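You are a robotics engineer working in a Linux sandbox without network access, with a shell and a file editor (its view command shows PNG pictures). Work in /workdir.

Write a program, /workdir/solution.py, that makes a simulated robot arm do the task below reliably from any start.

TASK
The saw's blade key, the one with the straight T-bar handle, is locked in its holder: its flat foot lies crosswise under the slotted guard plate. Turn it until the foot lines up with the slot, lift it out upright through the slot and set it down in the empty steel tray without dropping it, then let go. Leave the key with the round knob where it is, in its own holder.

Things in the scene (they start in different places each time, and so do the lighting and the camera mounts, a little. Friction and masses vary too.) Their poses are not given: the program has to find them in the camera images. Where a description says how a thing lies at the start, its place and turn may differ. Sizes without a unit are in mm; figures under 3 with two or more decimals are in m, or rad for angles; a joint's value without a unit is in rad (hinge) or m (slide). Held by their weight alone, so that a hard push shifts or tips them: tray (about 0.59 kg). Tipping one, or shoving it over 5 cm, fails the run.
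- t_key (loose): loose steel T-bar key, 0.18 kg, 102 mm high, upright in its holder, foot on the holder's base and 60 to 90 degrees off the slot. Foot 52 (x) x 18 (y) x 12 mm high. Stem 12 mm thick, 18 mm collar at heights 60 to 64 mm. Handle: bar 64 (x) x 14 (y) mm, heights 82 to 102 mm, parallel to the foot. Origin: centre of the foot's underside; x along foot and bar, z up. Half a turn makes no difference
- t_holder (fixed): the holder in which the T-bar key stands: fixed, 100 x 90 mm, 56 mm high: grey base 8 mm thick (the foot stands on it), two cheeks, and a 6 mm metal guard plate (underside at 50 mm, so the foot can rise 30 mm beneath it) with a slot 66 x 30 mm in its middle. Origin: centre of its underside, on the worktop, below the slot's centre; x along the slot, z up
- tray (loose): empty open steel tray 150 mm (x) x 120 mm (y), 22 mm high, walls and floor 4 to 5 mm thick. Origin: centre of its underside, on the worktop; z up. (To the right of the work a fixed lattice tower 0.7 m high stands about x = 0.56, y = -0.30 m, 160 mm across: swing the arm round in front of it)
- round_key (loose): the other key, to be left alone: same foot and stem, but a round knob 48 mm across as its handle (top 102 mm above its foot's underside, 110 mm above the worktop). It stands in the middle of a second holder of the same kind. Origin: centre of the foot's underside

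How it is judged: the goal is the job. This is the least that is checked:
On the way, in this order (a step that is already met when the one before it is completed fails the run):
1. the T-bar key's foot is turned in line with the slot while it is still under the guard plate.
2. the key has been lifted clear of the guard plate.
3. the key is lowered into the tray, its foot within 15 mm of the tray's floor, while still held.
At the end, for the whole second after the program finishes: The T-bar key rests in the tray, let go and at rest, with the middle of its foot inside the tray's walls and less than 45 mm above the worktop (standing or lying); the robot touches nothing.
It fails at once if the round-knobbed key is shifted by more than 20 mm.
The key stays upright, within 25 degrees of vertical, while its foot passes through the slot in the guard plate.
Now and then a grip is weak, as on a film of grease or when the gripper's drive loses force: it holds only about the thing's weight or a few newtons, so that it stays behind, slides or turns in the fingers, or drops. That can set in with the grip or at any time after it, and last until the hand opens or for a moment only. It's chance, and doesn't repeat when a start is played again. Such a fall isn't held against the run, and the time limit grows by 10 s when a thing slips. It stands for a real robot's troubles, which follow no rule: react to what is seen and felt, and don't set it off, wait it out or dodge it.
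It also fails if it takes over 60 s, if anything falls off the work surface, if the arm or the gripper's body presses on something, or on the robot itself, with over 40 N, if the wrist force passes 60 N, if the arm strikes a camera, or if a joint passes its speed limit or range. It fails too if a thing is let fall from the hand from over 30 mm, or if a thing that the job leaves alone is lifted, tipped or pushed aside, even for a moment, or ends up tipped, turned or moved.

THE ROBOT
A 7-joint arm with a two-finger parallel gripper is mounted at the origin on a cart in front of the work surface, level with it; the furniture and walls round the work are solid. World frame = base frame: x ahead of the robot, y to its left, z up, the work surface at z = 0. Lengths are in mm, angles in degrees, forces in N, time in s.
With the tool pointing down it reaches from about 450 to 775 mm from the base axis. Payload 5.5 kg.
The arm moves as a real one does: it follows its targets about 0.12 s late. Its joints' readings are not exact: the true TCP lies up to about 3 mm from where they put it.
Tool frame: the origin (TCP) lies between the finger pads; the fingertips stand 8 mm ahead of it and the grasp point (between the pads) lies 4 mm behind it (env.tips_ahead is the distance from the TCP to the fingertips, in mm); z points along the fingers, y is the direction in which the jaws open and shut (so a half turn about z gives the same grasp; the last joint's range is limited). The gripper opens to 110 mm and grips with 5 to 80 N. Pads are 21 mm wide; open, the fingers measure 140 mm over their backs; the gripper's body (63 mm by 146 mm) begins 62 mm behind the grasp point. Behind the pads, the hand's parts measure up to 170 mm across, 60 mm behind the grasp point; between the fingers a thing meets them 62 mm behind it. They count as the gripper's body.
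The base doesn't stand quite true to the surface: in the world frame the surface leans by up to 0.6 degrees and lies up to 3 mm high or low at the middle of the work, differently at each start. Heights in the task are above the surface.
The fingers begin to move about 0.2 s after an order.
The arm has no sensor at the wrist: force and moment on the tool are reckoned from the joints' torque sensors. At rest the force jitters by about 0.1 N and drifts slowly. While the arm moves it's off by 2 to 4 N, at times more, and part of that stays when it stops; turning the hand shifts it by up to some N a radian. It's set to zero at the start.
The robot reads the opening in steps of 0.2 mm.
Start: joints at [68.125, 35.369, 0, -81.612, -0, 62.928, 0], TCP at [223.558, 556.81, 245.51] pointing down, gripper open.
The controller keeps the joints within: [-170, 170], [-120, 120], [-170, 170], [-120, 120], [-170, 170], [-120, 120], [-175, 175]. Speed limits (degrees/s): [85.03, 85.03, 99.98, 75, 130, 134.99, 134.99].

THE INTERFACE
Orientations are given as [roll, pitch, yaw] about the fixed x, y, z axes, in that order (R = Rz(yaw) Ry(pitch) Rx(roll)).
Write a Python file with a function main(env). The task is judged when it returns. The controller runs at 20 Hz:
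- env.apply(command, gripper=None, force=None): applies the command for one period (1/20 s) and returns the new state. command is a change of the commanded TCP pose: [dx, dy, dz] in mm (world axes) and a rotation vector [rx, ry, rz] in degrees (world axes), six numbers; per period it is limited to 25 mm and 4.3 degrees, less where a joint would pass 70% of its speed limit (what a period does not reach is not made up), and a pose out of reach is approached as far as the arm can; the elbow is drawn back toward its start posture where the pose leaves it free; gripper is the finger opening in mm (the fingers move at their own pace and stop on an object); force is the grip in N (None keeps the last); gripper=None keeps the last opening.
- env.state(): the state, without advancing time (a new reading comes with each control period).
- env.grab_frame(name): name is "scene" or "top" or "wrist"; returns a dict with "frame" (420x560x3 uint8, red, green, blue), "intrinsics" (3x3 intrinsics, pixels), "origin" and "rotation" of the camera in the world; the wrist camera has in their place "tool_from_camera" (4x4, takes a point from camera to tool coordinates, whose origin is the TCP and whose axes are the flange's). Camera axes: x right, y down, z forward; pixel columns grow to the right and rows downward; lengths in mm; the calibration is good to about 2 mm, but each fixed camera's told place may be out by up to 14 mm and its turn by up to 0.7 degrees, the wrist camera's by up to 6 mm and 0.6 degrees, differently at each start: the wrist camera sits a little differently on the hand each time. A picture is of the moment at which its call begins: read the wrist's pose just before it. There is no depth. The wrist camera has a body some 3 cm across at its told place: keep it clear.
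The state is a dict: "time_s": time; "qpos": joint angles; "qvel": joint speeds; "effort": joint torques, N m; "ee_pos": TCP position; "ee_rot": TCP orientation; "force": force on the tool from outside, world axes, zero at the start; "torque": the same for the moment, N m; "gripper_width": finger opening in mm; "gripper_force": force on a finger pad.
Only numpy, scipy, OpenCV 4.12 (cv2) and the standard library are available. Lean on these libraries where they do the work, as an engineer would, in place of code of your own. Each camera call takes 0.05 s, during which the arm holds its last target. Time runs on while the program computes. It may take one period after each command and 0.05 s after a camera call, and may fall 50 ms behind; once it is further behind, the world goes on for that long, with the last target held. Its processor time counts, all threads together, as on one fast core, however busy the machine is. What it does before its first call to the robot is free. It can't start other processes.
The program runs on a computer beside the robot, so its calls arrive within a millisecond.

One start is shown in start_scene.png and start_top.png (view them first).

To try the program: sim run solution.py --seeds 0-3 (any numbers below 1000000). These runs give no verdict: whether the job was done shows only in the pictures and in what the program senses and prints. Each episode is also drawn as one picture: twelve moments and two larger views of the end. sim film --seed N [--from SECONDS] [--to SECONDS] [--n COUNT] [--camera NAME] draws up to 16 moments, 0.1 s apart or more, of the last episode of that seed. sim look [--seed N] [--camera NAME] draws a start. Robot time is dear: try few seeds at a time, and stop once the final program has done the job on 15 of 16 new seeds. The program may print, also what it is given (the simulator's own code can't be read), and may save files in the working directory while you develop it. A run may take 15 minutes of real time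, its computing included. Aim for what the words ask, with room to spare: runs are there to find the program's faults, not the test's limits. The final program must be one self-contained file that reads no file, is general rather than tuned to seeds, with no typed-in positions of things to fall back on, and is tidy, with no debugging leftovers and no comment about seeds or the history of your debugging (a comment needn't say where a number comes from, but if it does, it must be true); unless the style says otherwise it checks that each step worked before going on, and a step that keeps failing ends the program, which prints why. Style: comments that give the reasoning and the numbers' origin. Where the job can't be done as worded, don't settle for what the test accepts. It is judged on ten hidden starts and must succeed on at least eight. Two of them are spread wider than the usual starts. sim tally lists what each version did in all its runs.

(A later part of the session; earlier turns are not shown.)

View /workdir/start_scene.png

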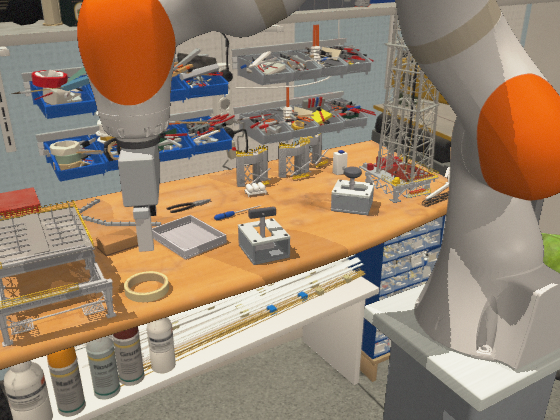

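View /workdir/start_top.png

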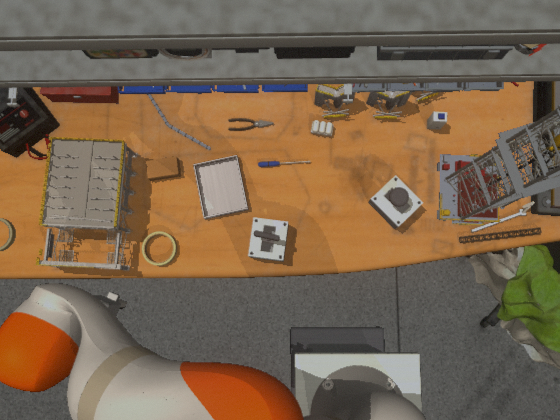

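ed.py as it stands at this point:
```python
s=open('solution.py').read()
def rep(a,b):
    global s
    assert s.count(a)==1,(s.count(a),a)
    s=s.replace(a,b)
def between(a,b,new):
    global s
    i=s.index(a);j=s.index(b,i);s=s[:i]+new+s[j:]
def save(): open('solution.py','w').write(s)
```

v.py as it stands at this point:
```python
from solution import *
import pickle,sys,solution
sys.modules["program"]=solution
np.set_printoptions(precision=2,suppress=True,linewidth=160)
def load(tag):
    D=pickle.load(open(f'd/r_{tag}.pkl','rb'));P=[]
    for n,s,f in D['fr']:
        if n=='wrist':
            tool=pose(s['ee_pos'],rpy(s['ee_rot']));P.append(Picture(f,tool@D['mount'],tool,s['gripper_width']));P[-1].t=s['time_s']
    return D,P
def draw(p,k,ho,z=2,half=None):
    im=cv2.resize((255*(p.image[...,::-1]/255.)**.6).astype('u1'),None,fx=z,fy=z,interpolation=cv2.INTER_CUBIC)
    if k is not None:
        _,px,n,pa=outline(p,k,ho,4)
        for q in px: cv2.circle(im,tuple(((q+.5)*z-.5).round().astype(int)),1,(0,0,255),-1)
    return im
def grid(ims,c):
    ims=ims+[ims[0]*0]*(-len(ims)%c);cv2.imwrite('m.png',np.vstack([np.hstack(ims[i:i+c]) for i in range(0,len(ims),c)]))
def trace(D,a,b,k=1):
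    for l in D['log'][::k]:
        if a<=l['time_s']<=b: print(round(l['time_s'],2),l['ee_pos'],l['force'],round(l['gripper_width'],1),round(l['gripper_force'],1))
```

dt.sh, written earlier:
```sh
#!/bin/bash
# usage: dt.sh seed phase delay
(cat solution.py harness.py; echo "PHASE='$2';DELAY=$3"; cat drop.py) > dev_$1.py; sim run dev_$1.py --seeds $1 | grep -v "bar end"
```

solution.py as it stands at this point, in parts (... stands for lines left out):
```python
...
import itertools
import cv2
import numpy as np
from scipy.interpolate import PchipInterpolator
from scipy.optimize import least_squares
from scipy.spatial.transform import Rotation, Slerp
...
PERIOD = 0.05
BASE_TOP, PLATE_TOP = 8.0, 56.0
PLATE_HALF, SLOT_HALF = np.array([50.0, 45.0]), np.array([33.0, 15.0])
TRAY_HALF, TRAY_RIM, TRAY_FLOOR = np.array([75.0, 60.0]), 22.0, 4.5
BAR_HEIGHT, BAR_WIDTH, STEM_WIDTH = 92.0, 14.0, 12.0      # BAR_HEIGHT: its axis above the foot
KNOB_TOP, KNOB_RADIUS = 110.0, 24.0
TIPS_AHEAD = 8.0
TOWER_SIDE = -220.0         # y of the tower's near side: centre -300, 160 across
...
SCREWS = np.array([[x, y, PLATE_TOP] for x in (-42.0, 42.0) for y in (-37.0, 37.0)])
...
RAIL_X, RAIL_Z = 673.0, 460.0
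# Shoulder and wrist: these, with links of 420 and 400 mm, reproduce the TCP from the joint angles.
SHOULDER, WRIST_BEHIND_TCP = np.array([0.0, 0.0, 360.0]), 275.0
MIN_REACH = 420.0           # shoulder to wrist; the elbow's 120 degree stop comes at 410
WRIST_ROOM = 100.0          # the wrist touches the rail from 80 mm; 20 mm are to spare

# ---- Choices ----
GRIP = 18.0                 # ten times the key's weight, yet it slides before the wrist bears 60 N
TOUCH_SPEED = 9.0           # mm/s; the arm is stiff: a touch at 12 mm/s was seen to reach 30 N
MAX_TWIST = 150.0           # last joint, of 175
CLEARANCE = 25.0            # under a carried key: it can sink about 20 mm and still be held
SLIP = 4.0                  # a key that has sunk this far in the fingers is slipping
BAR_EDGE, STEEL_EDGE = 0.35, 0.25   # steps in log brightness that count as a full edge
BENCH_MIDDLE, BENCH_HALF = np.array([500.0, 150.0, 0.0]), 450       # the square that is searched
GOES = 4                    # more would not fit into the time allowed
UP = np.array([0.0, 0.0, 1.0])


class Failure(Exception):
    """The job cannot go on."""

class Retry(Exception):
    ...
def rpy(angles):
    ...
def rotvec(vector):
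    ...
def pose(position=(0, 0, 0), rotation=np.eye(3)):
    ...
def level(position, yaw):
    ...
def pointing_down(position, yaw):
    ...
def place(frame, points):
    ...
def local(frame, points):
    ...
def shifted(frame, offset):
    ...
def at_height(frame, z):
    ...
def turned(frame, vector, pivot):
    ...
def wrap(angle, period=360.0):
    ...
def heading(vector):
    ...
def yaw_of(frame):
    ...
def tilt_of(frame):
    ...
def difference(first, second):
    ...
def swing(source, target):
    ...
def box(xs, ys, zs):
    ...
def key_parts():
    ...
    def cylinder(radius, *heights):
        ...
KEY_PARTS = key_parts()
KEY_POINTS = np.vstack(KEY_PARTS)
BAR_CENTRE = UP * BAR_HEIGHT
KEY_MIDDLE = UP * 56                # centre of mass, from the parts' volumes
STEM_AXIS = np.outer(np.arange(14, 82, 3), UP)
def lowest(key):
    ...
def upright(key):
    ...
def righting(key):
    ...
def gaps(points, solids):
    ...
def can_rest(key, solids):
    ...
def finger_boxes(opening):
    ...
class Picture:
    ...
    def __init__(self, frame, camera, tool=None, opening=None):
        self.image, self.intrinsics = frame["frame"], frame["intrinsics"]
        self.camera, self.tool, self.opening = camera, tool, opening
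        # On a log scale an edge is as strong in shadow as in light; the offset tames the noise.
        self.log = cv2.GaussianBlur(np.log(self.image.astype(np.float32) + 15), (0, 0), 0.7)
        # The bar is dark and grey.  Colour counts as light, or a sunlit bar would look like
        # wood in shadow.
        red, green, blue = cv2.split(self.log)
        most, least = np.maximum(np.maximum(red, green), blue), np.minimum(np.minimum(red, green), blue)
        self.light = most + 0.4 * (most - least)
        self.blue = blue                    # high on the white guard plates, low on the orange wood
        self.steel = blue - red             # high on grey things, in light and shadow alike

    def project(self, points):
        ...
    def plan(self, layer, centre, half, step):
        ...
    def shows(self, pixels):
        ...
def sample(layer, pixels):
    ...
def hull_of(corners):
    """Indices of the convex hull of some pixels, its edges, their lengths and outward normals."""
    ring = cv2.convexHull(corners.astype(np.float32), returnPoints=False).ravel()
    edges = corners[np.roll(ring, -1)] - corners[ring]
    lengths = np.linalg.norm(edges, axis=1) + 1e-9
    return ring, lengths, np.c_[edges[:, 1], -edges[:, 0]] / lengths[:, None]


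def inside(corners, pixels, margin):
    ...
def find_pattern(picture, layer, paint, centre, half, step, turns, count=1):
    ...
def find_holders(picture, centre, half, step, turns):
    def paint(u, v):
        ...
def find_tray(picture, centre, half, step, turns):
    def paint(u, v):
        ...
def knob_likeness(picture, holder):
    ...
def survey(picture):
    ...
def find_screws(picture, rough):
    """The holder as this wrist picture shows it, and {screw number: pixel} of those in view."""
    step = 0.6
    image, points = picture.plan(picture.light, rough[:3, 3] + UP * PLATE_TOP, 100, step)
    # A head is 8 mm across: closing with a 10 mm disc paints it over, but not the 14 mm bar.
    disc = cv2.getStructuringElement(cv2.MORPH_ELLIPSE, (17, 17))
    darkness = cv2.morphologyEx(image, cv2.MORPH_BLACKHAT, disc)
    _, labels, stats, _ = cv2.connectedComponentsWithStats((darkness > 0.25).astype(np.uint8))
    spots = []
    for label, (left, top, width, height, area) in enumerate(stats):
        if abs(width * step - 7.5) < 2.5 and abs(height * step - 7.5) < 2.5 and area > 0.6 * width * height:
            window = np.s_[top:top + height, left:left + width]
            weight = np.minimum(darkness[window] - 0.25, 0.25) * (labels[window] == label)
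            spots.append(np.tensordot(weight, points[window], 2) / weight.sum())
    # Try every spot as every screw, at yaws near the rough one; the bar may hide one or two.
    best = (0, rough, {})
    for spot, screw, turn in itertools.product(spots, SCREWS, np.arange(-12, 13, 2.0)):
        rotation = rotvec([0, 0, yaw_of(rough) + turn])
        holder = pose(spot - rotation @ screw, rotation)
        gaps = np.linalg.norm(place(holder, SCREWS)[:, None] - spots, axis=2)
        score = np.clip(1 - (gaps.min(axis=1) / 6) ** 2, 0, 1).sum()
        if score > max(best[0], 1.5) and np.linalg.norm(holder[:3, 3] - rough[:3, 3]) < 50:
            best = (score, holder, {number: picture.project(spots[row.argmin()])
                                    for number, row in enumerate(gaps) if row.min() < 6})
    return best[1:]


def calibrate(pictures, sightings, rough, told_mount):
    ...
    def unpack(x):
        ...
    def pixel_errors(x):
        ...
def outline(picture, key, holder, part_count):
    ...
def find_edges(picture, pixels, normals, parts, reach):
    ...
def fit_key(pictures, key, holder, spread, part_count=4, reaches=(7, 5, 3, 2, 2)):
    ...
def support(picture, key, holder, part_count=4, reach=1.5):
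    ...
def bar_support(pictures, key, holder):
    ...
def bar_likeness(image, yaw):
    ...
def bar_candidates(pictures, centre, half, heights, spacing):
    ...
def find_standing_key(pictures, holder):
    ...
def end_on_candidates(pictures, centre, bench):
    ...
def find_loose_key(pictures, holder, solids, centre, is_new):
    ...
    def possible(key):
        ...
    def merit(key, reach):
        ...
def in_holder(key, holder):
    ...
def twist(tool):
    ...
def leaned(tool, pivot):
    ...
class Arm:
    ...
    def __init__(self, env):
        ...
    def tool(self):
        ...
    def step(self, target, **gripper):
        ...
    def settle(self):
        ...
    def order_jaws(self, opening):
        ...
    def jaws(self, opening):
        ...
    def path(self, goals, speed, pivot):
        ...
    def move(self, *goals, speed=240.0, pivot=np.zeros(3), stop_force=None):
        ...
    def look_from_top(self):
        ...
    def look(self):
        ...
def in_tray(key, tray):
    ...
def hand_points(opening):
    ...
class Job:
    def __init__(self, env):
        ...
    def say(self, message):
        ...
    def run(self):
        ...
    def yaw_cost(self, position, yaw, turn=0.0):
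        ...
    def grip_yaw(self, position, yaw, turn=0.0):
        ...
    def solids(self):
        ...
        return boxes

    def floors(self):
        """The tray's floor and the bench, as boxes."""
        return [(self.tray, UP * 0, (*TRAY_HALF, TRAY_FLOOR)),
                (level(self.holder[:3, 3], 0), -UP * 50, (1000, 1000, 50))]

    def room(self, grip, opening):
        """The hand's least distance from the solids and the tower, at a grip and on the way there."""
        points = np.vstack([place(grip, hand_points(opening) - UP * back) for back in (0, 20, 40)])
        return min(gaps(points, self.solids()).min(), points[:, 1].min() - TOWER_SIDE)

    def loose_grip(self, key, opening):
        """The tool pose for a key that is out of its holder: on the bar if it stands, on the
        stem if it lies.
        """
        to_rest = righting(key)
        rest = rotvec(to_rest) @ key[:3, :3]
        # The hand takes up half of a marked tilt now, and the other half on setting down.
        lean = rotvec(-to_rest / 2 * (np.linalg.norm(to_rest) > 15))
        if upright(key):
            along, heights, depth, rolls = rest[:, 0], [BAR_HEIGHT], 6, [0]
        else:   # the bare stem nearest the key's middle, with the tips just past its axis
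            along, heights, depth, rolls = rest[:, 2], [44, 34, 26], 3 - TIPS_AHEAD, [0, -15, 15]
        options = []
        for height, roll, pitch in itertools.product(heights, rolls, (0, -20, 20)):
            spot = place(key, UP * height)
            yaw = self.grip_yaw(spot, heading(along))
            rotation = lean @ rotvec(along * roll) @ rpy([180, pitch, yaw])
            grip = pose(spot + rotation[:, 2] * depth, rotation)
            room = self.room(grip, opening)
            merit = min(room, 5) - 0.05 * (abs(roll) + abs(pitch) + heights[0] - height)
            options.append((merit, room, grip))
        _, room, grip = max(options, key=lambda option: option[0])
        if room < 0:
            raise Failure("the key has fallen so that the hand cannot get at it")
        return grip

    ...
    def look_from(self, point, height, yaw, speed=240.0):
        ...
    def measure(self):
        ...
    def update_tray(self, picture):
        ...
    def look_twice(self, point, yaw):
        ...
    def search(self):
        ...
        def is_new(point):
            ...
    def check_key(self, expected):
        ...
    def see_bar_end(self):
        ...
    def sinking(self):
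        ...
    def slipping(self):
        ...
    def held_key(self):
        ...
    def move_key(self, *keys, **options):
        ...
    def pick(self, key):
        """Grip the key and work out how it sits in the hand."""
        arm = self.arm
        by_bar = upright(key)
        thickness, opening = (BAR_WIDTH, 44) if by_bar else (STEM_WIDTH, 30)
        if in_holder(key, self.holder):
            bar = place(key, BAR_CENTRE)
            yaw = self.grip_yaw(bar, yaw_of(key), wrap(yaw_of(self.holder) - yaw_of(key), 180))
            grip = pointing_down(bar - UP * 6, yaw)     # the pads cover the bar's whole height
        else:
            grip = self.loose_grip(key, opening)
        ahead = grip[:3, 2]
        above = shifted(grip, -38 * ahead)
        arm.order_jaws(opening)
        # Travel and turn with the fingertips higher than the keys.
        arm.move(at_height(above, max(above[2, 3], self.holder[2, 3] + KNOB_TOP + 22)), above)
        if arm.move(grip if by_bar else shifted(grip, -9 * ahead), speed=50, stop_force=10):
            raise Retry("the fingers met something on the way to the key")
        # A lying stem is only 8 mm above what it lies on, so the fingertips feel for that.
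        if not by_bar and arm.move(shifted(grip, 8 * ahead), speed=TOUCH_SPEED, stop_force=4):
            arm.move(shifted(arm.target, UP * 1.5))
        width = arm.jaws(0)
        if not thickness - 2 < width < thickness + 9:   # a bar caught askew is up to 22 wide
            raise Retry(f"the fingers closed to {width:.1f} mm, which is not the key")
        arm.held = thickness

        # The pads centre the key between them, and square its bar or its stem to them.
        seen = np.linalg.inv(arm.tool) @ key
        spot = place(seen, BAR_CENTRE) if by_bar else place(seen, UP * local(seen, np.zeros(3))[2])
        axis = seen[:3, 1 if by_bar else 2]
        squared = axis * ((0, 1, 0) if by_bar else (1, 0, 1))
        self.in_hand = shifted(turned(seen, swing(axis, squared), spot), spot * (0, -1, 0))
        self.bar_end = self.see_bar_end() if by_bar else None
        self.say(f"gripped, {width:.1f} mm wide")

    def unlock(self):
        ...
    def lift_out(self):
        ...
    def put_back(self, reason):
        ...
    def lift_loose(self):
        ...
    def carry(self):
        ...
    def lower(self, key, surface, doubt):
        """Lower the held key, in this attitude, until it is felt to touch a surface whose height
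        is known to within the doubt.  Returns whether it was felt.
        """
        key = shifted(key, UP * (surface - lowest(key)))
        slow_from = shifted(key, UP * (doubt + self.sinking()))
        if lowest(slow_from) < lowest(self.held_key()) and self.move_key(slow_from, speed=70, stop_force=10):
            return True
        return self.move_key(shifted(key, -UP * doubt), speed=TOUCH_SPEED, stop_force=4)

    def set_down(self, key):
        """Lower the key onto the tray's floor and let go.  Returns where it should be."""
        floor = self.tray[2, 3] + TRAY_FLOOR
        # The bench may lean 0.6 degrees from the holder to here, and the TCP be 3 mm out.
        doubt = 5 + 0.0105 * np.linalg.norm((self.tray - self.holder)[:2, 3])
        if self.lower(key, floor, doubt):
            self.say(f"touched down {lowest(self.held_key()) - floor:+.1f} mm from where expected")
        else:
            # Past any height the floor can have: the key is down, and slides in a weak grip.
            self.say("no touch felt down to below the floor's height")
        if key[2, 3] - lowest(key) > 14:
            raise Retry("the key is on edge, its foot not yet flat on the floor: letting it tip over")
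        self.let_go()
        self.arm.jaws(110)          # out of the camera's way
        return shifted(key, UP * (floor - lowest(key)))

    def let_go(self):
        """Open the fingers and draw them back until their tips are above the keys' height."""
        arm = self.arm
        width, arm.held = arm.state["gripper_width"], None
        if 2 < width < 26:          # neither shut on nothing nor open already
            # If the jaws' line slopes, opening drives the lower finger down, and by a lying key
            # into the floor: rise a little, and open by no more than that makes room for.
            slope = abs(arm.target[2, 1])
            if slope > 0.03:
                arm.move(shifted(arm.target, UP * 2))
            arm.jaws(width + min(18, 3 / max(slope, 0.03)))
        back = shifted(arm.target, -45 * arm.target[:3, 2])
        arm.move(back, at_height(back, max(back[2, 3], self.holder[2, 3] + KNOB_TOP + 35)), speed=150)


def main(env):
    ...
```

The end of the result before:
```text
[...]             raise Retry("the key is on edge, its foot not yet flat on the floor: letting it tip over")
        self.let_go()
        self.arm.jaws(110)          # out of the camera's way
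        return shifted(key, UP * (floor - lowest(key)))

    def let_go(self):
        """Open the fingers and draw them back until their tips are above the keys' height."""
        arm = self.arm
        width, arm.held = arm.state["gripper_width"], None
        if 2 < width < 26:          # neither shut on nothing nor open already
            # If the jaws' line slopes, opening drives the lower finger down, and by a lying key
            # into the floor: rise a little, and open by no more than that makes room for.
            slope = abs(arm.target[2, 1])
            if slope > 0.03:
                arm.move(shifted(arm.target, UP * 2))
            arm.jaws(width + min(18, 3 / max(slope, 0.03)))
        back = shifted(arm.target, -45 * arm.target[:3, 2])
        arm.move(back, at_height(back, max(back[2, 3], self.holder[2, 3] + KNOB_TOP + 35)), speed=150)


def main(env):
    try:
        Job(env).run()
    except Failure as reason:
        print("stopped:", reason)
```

```bash
cd /workdir; python3 - <<'E'
from ed import *
rep("GRIP = 18.0                 # ten times the key's weight, yet it slides before the wrist bears 60 N",
    "GRIP = 18.0                 # ten times the key's weight; no more, so that a snagged key can slide")
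rep("GOES = 4                    # more would not fit into the time allowed","GOES = 4                    # about as many as fit into the time allowed")
rep('"""Indices of the convex hull of some pixels, its edges, their lengths and outward normals."""','"""The convex hull of some pixels: their indices, its edges\' lengths and outward normals."""')
rep('''        self.image, self.intrinsics = frame["frame"], frame["intrinsics"]
''','''        self.intrinsics = frame["intrinsics"]
''')
rep("np.log(self.image.astype(np.float32) + 15)",'np.log(frame["frame"].astype(np.float32) + 15)')
between("    # Try every spot as every screw","    return best[1:]",'''    # Try every spot as every screw; the bar may hide one or two.  The plate is almost square,
    # so the rough yaw could be a quarter turn out, but the screws' spacing tells.
    best = (1.5, rough, {})
    for spot, screw, quarter, turn in itertools.product(spots, SCREWS, (0, 1), range(-12, 13, 2)):
        rotation = rotvec([0, 0, yaw_of(rough) + 90 * quarter + turn])
        holder = pose(spot - rotation @ screw, rotation)
        misses = np.linalg.norm(place(holder, SCREWS)[:, None] - spots, axis=2)
        score = np.clip(1 - (misses.min(axis=1) / 6) ** 2, 0, 1).sum() - 0.6 * quarter
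        if score > best[0] and np.linalg.norm(holder[:3, 3] - rough[:3, 3]) < 50:
            best = (score, holder, {number: picture.project(spots[row.argmin()])
                                    for number, row in enumerate(misses) if row.min() < 6})
''')
between('    def room(self','    def loose_grip','''    def room(self, grip, opening):
        """The hand's least distance from everything known, at a grip and on the way there.
        The floors count as 4 mm lower, since the fingertips stop by feel.
        """
        points = np.vstack([place(grip, hand_points(opening) - UP * back) for back in (0, 20, 40)])
        return min(gaps(points, self.solids()).min(), gaps(points, self.floors()).min() + 4,
                   points[:, 1].min() - TOWER_SIDE)

''')
between("        if arm.move(grip if by_bar","        width = arm.jaws(0)",'''        # A lying stem is only 8 mm above what it lies on, so the fingertips feel their way from
        # about 14 mm above that.
        short = 0 if by_bar else max(9, 18 - self.room(grip, opening))
        if arm.move(shifted(grip, -short * ahead), speed=50, stop_force=10):
            raise Retry("the fingers met something on the way to the key")
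        if not by_bar and arm.move(shifted(grip, 8 * ahead), speed=TOUCH_SPEED, stop_force=4):
            arm.move(shifted(arm.target, UP * 1.5))
''')
rep('''        if lowest(slow_from) < lowest(self.held_key()) and self.move_key(slow_from, speed=70, stop_force=10):
            return True
''','''        if lowest(slow_from) < lowest(self.held_key()):
            # Should this stop early, the slow move tells a touch from a false reading.
            self.move_key(slow_from, speed=70, stop_force=10)
''')
between("        if self.lower(key, floor, doubt):","        if key[2, 3] - lowest(key) > 14",'''        if self.lower(key, floor, doubt):
            height = lowest(self.held_key()) - self.sinking() - floor
            self.say(f"touched down {height:+.1f} mm from where expected")
            if height > doubt + 4:
                raise Retry("that is too high to be the tray's floor")
        else:
            # Past any height the floor can have: the key is down, and slides in a weak grip.
            self.say("no touch felt down to below the floor's height")
''')
rep('''        if key[2, 3] - lowest(key) > 14:
            raise Retry("the key is on edge, its foot not yet flat on the floor: letting it tip over")''',
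'''        if key[2, 3] - lowest(key) > 14:    # the foot's middle is to come within 15 mm of the floor
            raise Retry("the key is on edge: letting it tip over, to set it down flat next")''')
save()
E
sed -i 's/P\[-1\].t=s\[.time_s.\]/P[-1].t=s["time_s"];P[-1].image=f["frame"]/' v.py
./dt.sh 7 carry 26 > o1 & ./dt.sh 8 carry 12 >o2 & ./dt.sh 9 carry 38 >o3 & wait; cat o1 o2 o3
```

```text
seed 7: ran (54.15 s, 2.5 s of it while the program computed)
  peaks (forces smoothed over 0.04 s; joint_speed as a share of its limit): {'wrist_N': 25.17, 'joint_speed': 0.68}
  printed:
      4.1 s  holder at [570. 372.   3.], key -60 degrees off the slot
      6.7 s  gripped, 14.0 mm wide
      9.1 s  turned in line with the slot
     10.7 s  lifted out
     12.5 s  the key slid out of the fingers
          tray [ 566.03 -104.01    3.4 ] [0. 0. 0.] 0.0
          loose at [492.03 231.99  33.4 ] [array([0.98, 0.96]), array([0.93, 0.98]), True]
     18.8 s  key found at [555. 249.   6.], 48 degrees from upright
     23.3 s  the fingers closed to 23.7 mm, which is not the key
          tray [ 566.03 -104.01    3.4 ] [0. 0. 0.] 0.0
          loose at [489.03 231.99  33.4 ] [array([0.99, 0.93]), array([0.93, 0.99]), True]
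     30.1 s  key found at [554. 249.   6.], 48 degrees from upright
     34.8 s  the fingers closed to 24.7 mm, which is not the key
          tray [ 566.03 -104.01    3.4 ] [0. 0. 0.] 0.0
          loose at [489.03 231.99  33.4 ] [array([0.98, 0.94]), array([0.92, 0.98]), False]
     42.2 s  key found at [553. 251.   6.], 49 degrees from upright
     46.1 s  the fingers met something on the way to the key
          tray [ 566.03 -104.01    3.4 ] [0. 0. 0.] 0.0
          loose at [489.03 231.99  33.4 ] [array([0.98, 0.94]), array([0.92, 0.99]), False]
     52.4 s  key found at [554. 251.   6.], 50 degrees from upright
    stopped: 4 goes at the key went wrong
    tag 17366
seed 7 drawn, picture: /workdir/pics/film_19_7.png
1 run
seed 8: ran (32.2 s, 1.5 s of it while the program computed)
  peaks (forces smoothed over 0.04 s; joint_speed as a share of its limit): {'wrist_N': 17.83, 'joint_speed': 0.55}
  printed:
      5.0 s  holder at [463.   2.   1.], key 75 degrees off the slot
      7.6 s  gripped, 14.0 mm wide
     10.2 s  turned in line with the slot
     11.8 s  lifted out
     12.9 s  the key slid out of the fingers
          tray [538.72 205.96   1.44] [0. 0. 0.] 0.0
          loose at [514.72  34.96  31.44] [array([0.85, 0.63]), array([0.81, 0.68]), True]
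     19.8 s  key found at [485.  45.  53.], 4 degrees from upright
     22.8 s  gripped, 14.0 mm wide
     28.6 s  touched down -3.8 mm from where expected
          tray [538.72 205.96   1.44] [ 0.  0. -0.] -3.0
     30.8 s  done: the key rests in the tray
    tag 8485
seed 8 drawn, picture: /workdir/pics/film_20_8.png
1 run
seed 9: ran (38.53 s, 1.43 s of it while the program computed)
  peaks (forces smoothed over 0.04 s; joint_speed as a share of its limit): {'wrist_N': 11.52, 'joint_speed': 0.54}
  printed:
      4.2 s  holder at [520. 287.   1.], key -57 degrees off the slot
      6.8 s  gripped, 14.0 mm wide
      9.1 s  turned in line with the slot
     10.7 s  lifted out
     13.1 s  the key slid out of the fingers
          tray [588.42 -92.85   1.19] [10. -5. -0.] -6.0
          loose at [ 599.42 -104.85   31.19] [array([0.97, 0.79]), array([0.99, 0.75]), True]
     20.9 s  key found at [592. -21.  30.], 100 degrees from upright
     27.8 s  gripped, 11.6 mm wide
     33.9 s  touched down -4.9 mm from where expected
          tray [598.42 -97.85   1.19] [-2.5  0.   0. ] 0.0
     37.1 s  done: the key rests in the tray
    tag 16879
seed 9 drawn, picture: /workdir/pics/film_21_9.png
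1 run
```

```bash
cd /workdir; python3 - <<'E'
from v import *
ims=[]
D,P=load('17366_carry26');print([round(p.t,1) for p in P]);ims+=[draw(p,None,D['holder'],1) for p in P[5:7]+P[-1:]]
for t in('8485_carry12','16879_carry38'):
    D,P=load(t);ims+=[draw(p,None,D['holder'],1) for p in P[5:7]+P[-1:]]
grid(ims,3)
D,P=load('17366_carry26');trace(D,22,23.5,3);trace(D,45,46.3,2);print(D['other_holder'])
E
```

View /workdir/m.png

```text
[2.7, 4.1, 6.7, 9.1, 10.7, 17.9, 18.8, 29.3, 30.1, 41.4, 42.2, 51.5, 52.4]
22.12 [482.77 222.22  87.19] [-2.61  0.33 -0.61] 44.0 0.0
22.27 [485.48 223.23  80.72] [-2.6   1.03  1.05] 44.0 0.0
22.43 [488.21 224.24  74.21] [-1.9   0.63  1.89] 44.0 0.0
22.57 [490.91 225.24  67.76] [-2.34  1.78  1.27] 44.0 0.0
22.73 [492.79 225.95  63.13] [-0.94  1.44  0.22] 44.0 0.0
22.88 [493.26 226.11  62.07] [-1.37  0.92  0.77] 44.0 0.0
23.02 [493.32 226.13  62.01] [-1.73  0.98  0.88] 44.0 0.0
23.18 [493.32 226.12  62.01] [-3.63  2.04  0.46] 34.8 1.3
23.32 [493.21 226.4   62.09] [-8.38  2.02  8.34] 23.7 17.7
23.48 [493.24 226.34  62.18] [-6.86  2.07  5.43] 23.5 17.7
45.08 [477.17 218.    95.46] [-2.55 -0.24  0.5 ] 44.0 0.0
45.17 [477.18 218.02  95.46] [-2.89 -0.16  0.28] 44.0 0.0
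45.27 [477.31 218.09  95.18] [-2.66 -0.51  0.57] 44.0 0.0
45.38 [478.05 218.4   93.55] [-2.75  0.56  1.49] 44.0 0.0
45.48 [479.46 218.99  90.16] [-3.28  0.74  1.01] 44.0 0.0
45.58 [481.15 219.74  85.99] [-1.93  0.5   0.54] 44.0 0.0
45.67 [482.93 220.51  81.68] [-2.06  2.12  0.29] 44.0 0.0
45.77 [484.53 221.51  77.38] [-23.78  19.77  21.12] 44.0 11.8
45.88 [485.01 222.84  75.64] [-7.09 13.02 -0.34] 44.0 7.2
45.98 [484.55 222.48  76.96] [-3.43 11.76 -8.08] 44.0 5.4
46.08 [484.45 222.34  77.29] [-3.25 11.03 -8.54] 44.0 5.0
46.17 [484.43 222.33  77.36] [-2.76 11.29 -9.27] 44.0 5.0
46.27 [483.87 221.97  78.23] [-0.98  7.3  -6.01] 44.0 2.9
[[  0.92  -0.38   0.   514.03]
 [  0.38   0.92   0.   171.99]
 [  0.     0.     1.     3.4 ]
 [  0.     0.     0.     1.  ]]
```

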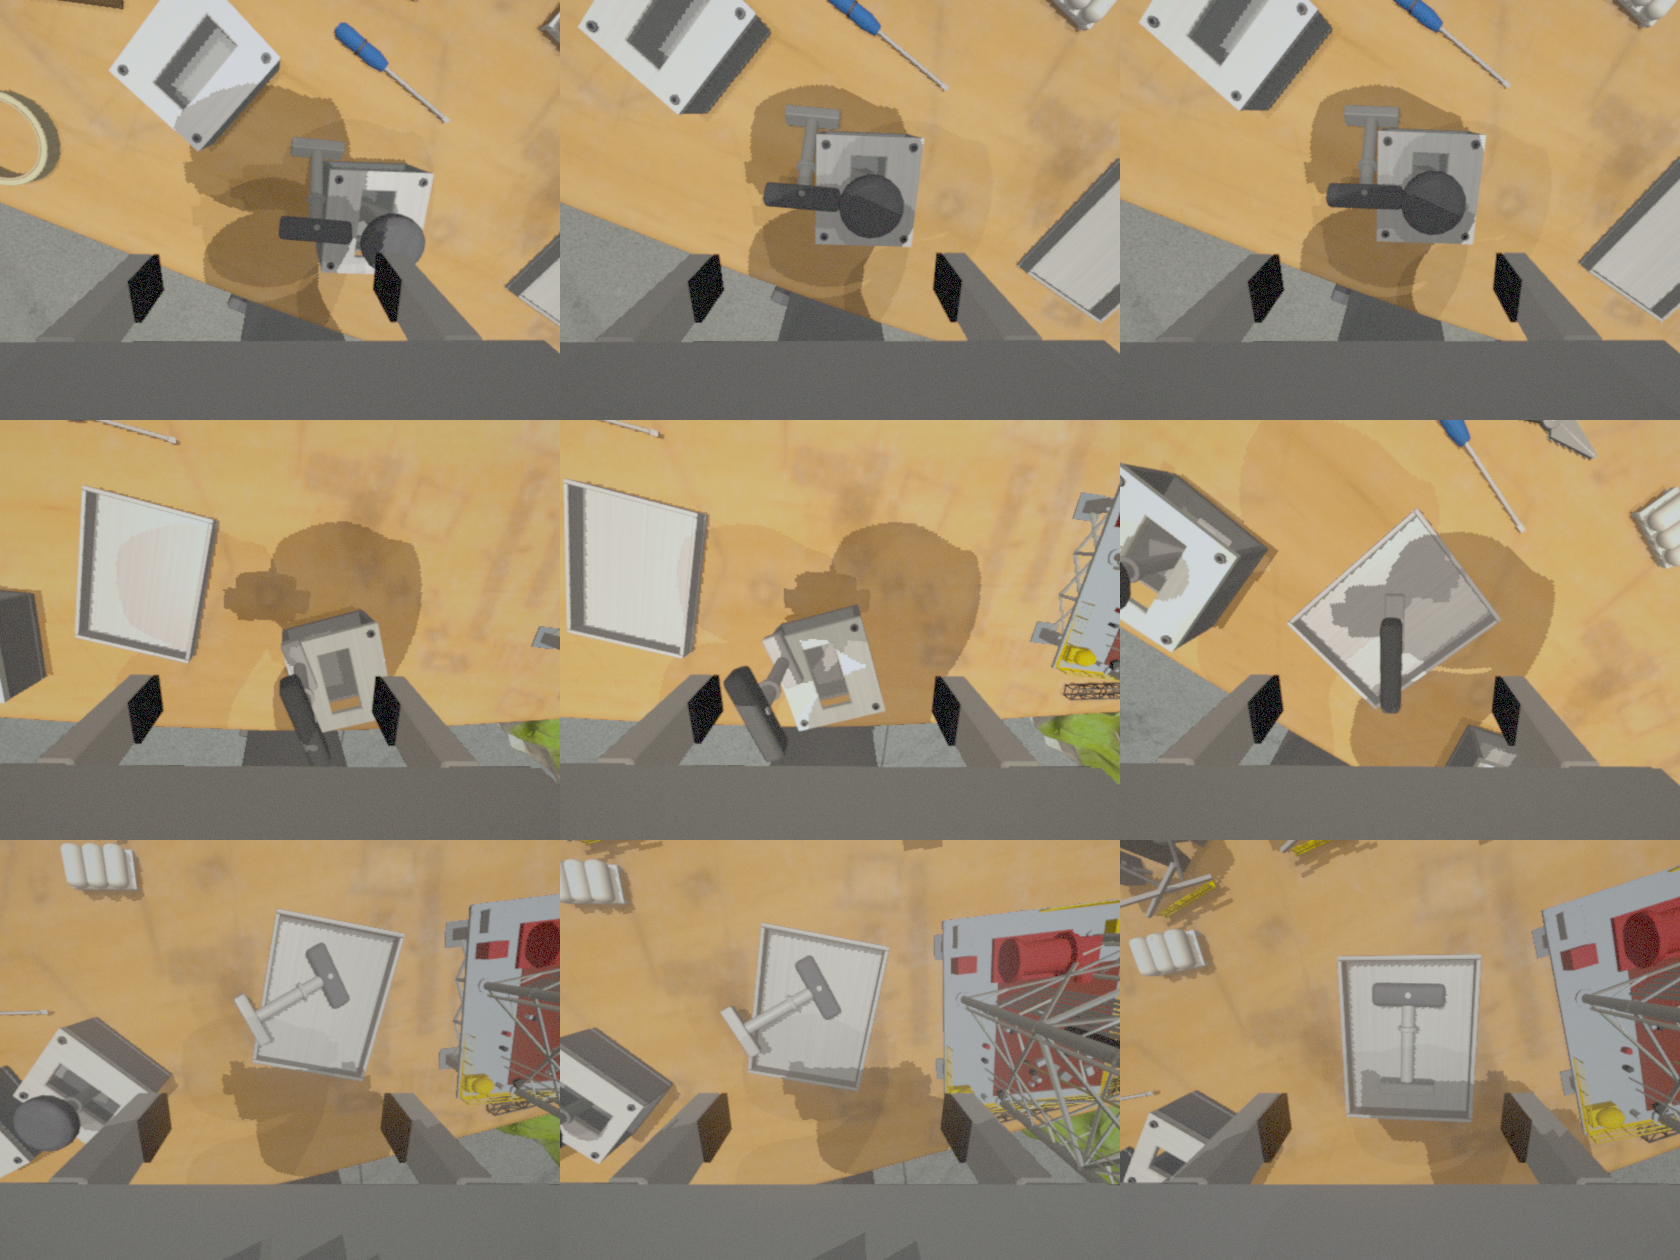

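```bash
cd /workdir; python3 - <<'E'
from ed import *
between("        # The hand takes up half of a marked tilt now","        options = []",'''        tilt = np.linalg.norm(to_rest)
        if upright(key):
            # The bar's flat sides want the hand in line with the key, as far as it can lean.
            along, heights, depth, rolls = rest[:, 0], [BAR_HEIGHT], 6, [0]
            shares = [min(1, 35 / tilt), 0.5] if tilt > 8 else [0]
        else:
            # The bare stem nearest the key's middle, with the tips just past its axis.  The hand
            # takes up half of a marked tilt now, and the other half on setting down.
            along, heights, depth, rolls = rest[:, 2], [44, 34, 26], 3 - TIPS_AHEAD, [0, -15, 15]
            shares = [0.5 if tilt > 15 else 0]
''')
between("        for height, roll, pitch in itertools.product","        _, room, grip = max(options",'''        for share, height, roll, pitch in itertools.product(shares, heights, rolls, (0, -20, 20)):
            spot = place(key, UP * height)
            yaw = self.grip_yaw(spot, heading(along))
            rotation = rotvec(-share * to_rest) @ rotvec(along * roll) @ rpy([180, pitch, yaw])
            grip = leaned(pose(spot + rotation[:, 2] * depth, rotation), np.zeros(3))
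            room = self.room(grip, opening)
            # Room comes first; with 5 mm of it, the grip nearest the ideal one.
            departure = abs(roll) + abs(pitch) + heights[0] - height + (shares[0] - share) * tilt
            options.append((min(room, 5) - 0.05 * departure, room, grip))
''')
between("        # A lying stem is only 8 mm above","        if not by_bar and arm.move",'''        # A lying stem is only 8 mm above what it lies on, so the fingertips feel their way from
        # about 14 mm above that.  A bar is approached slowly only where room is scarce.
        room = self.room(grip, opening)
        short = 0 if by_bar else max(9, 18 - room)
        if arm.move(shifted(grip, -short * ahead), speed=15 if by_bar and room < 10 else 50, stop_force=10):
            raise Retry("the fingers met something on the way to the key")
''')
rep('''        if not thickness - 2 < width < thickness + 9:   # a bar caught askew is up to 22 wide''',
'''        if not thickness - 2 < width < 25.5:        # a bar caught on its diagonal is 24.4 wide''')
rep('''        # The pads centre the key between them, and square its bar or its stem to them.
''','''        # The pads centre the key between them, and square its bar or its stem to them unless
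        # the opening shows that it is stuck askew.
''')
rep('''        self.in_hand = shifted(turned(seen, swing(axis, squared), spot), spot * (0, -1, 0))
''','''        if width < thickness + 4:
            seen = turned(seen, swing(axis, squared), spot)
        self.in_hand = shifted(seen, spot * (0, -1, 0))
''')
rep("        if 2 < width < 26: ","        if 2 < width < 27: ")
save()
E
./dt.sh 7 carry 26 > o1 & ./dt.sh 10 carry 20 >o2 & wait; cat o1 o2
```

```text
seed 7: ran (43.78 s, 1.48 s of it while the program computed)
  peaks (forces smoothed over 0.04 s; joint_speed as a share of its limit): {'wrist_N': 26.08, 'joint_speed': 0.56}
  printed:
      3.7 s  holder at [570. 372.   3.], key -60 degrees off the slot
      6.3 s  gripped, 14.0 mm wide
      8.7 s  turned in line with the slot
     10.3 s  lifted out
     12.1 s  the key slid out of the fingers
          tray [ 566.05 -104.      3.35] [0. 0. 0.] 0.0
          loose at [489.05 235.    33.35] [array([0.97, 0.94]), array([1.  , 0.99]), True]
     18.3 s  key found at [556. 250.   7.], 50 degrees from upright
     24.6 s  gripped, 21.5 mm wide
     32.6 s  touched down -5.3 mm from where expected
          tray [ 566.05 -104.      3.35] [2.5 0.  0. ] -3.0
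          tray [ 568.55 -104.      3.35] [ 0.  -2.5  0. ] 3.0
          loose at [627.05 -95.    33.35] [array([1.  , 0.51]), array([1. , 0.6]), True]
     41.9 s  key found at [544. -91.  14.], 83 degrees from upright
     41.9 s  done: the key rests in the tray
    tag 17366
seed 7 drawn, picture: /workdir/pics/film_23_7.png
1 run
seed 10: ran (35.71 s, 1.61 s of it while the program computed)
  peaks (forces smoothed over 0.04 s; joint_speed as a share of its limit): {'wrist_N': 28.25, 'joint_speed': 0.55}
  printed:
      4.3 s  holder at [506. 350.   1.], key 69 degrees off the slot
      6.9 s  gripped, 14.0 mm wide
      9.4 s  turned in line with the slot
     10.9 s  lifted out
     12.4 s  the key slid out of the fingers
          tray [466.44  33.61   0.66] [0. 0. 0.] 0.0
          loose at [412.44 295.61  30.66] [array([1., 1.]), array([0.99, 1.  ]), True]
     18.2 s  key found at [487. 245.  10.], 92 degrees from upright
     24.7 s  gripped, 11.4 mm wide
     31.7 s  touched down -2.8 mm from where expected
          tray [466.44  33.61   0.66] [ 5.  -2.5 -0. ] 0.0
     34.3 s  done: the key rests in the tray
    tag 27570
seed 10 drawn, picture: /workdir/pics/film_22_10.png
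1 run
```

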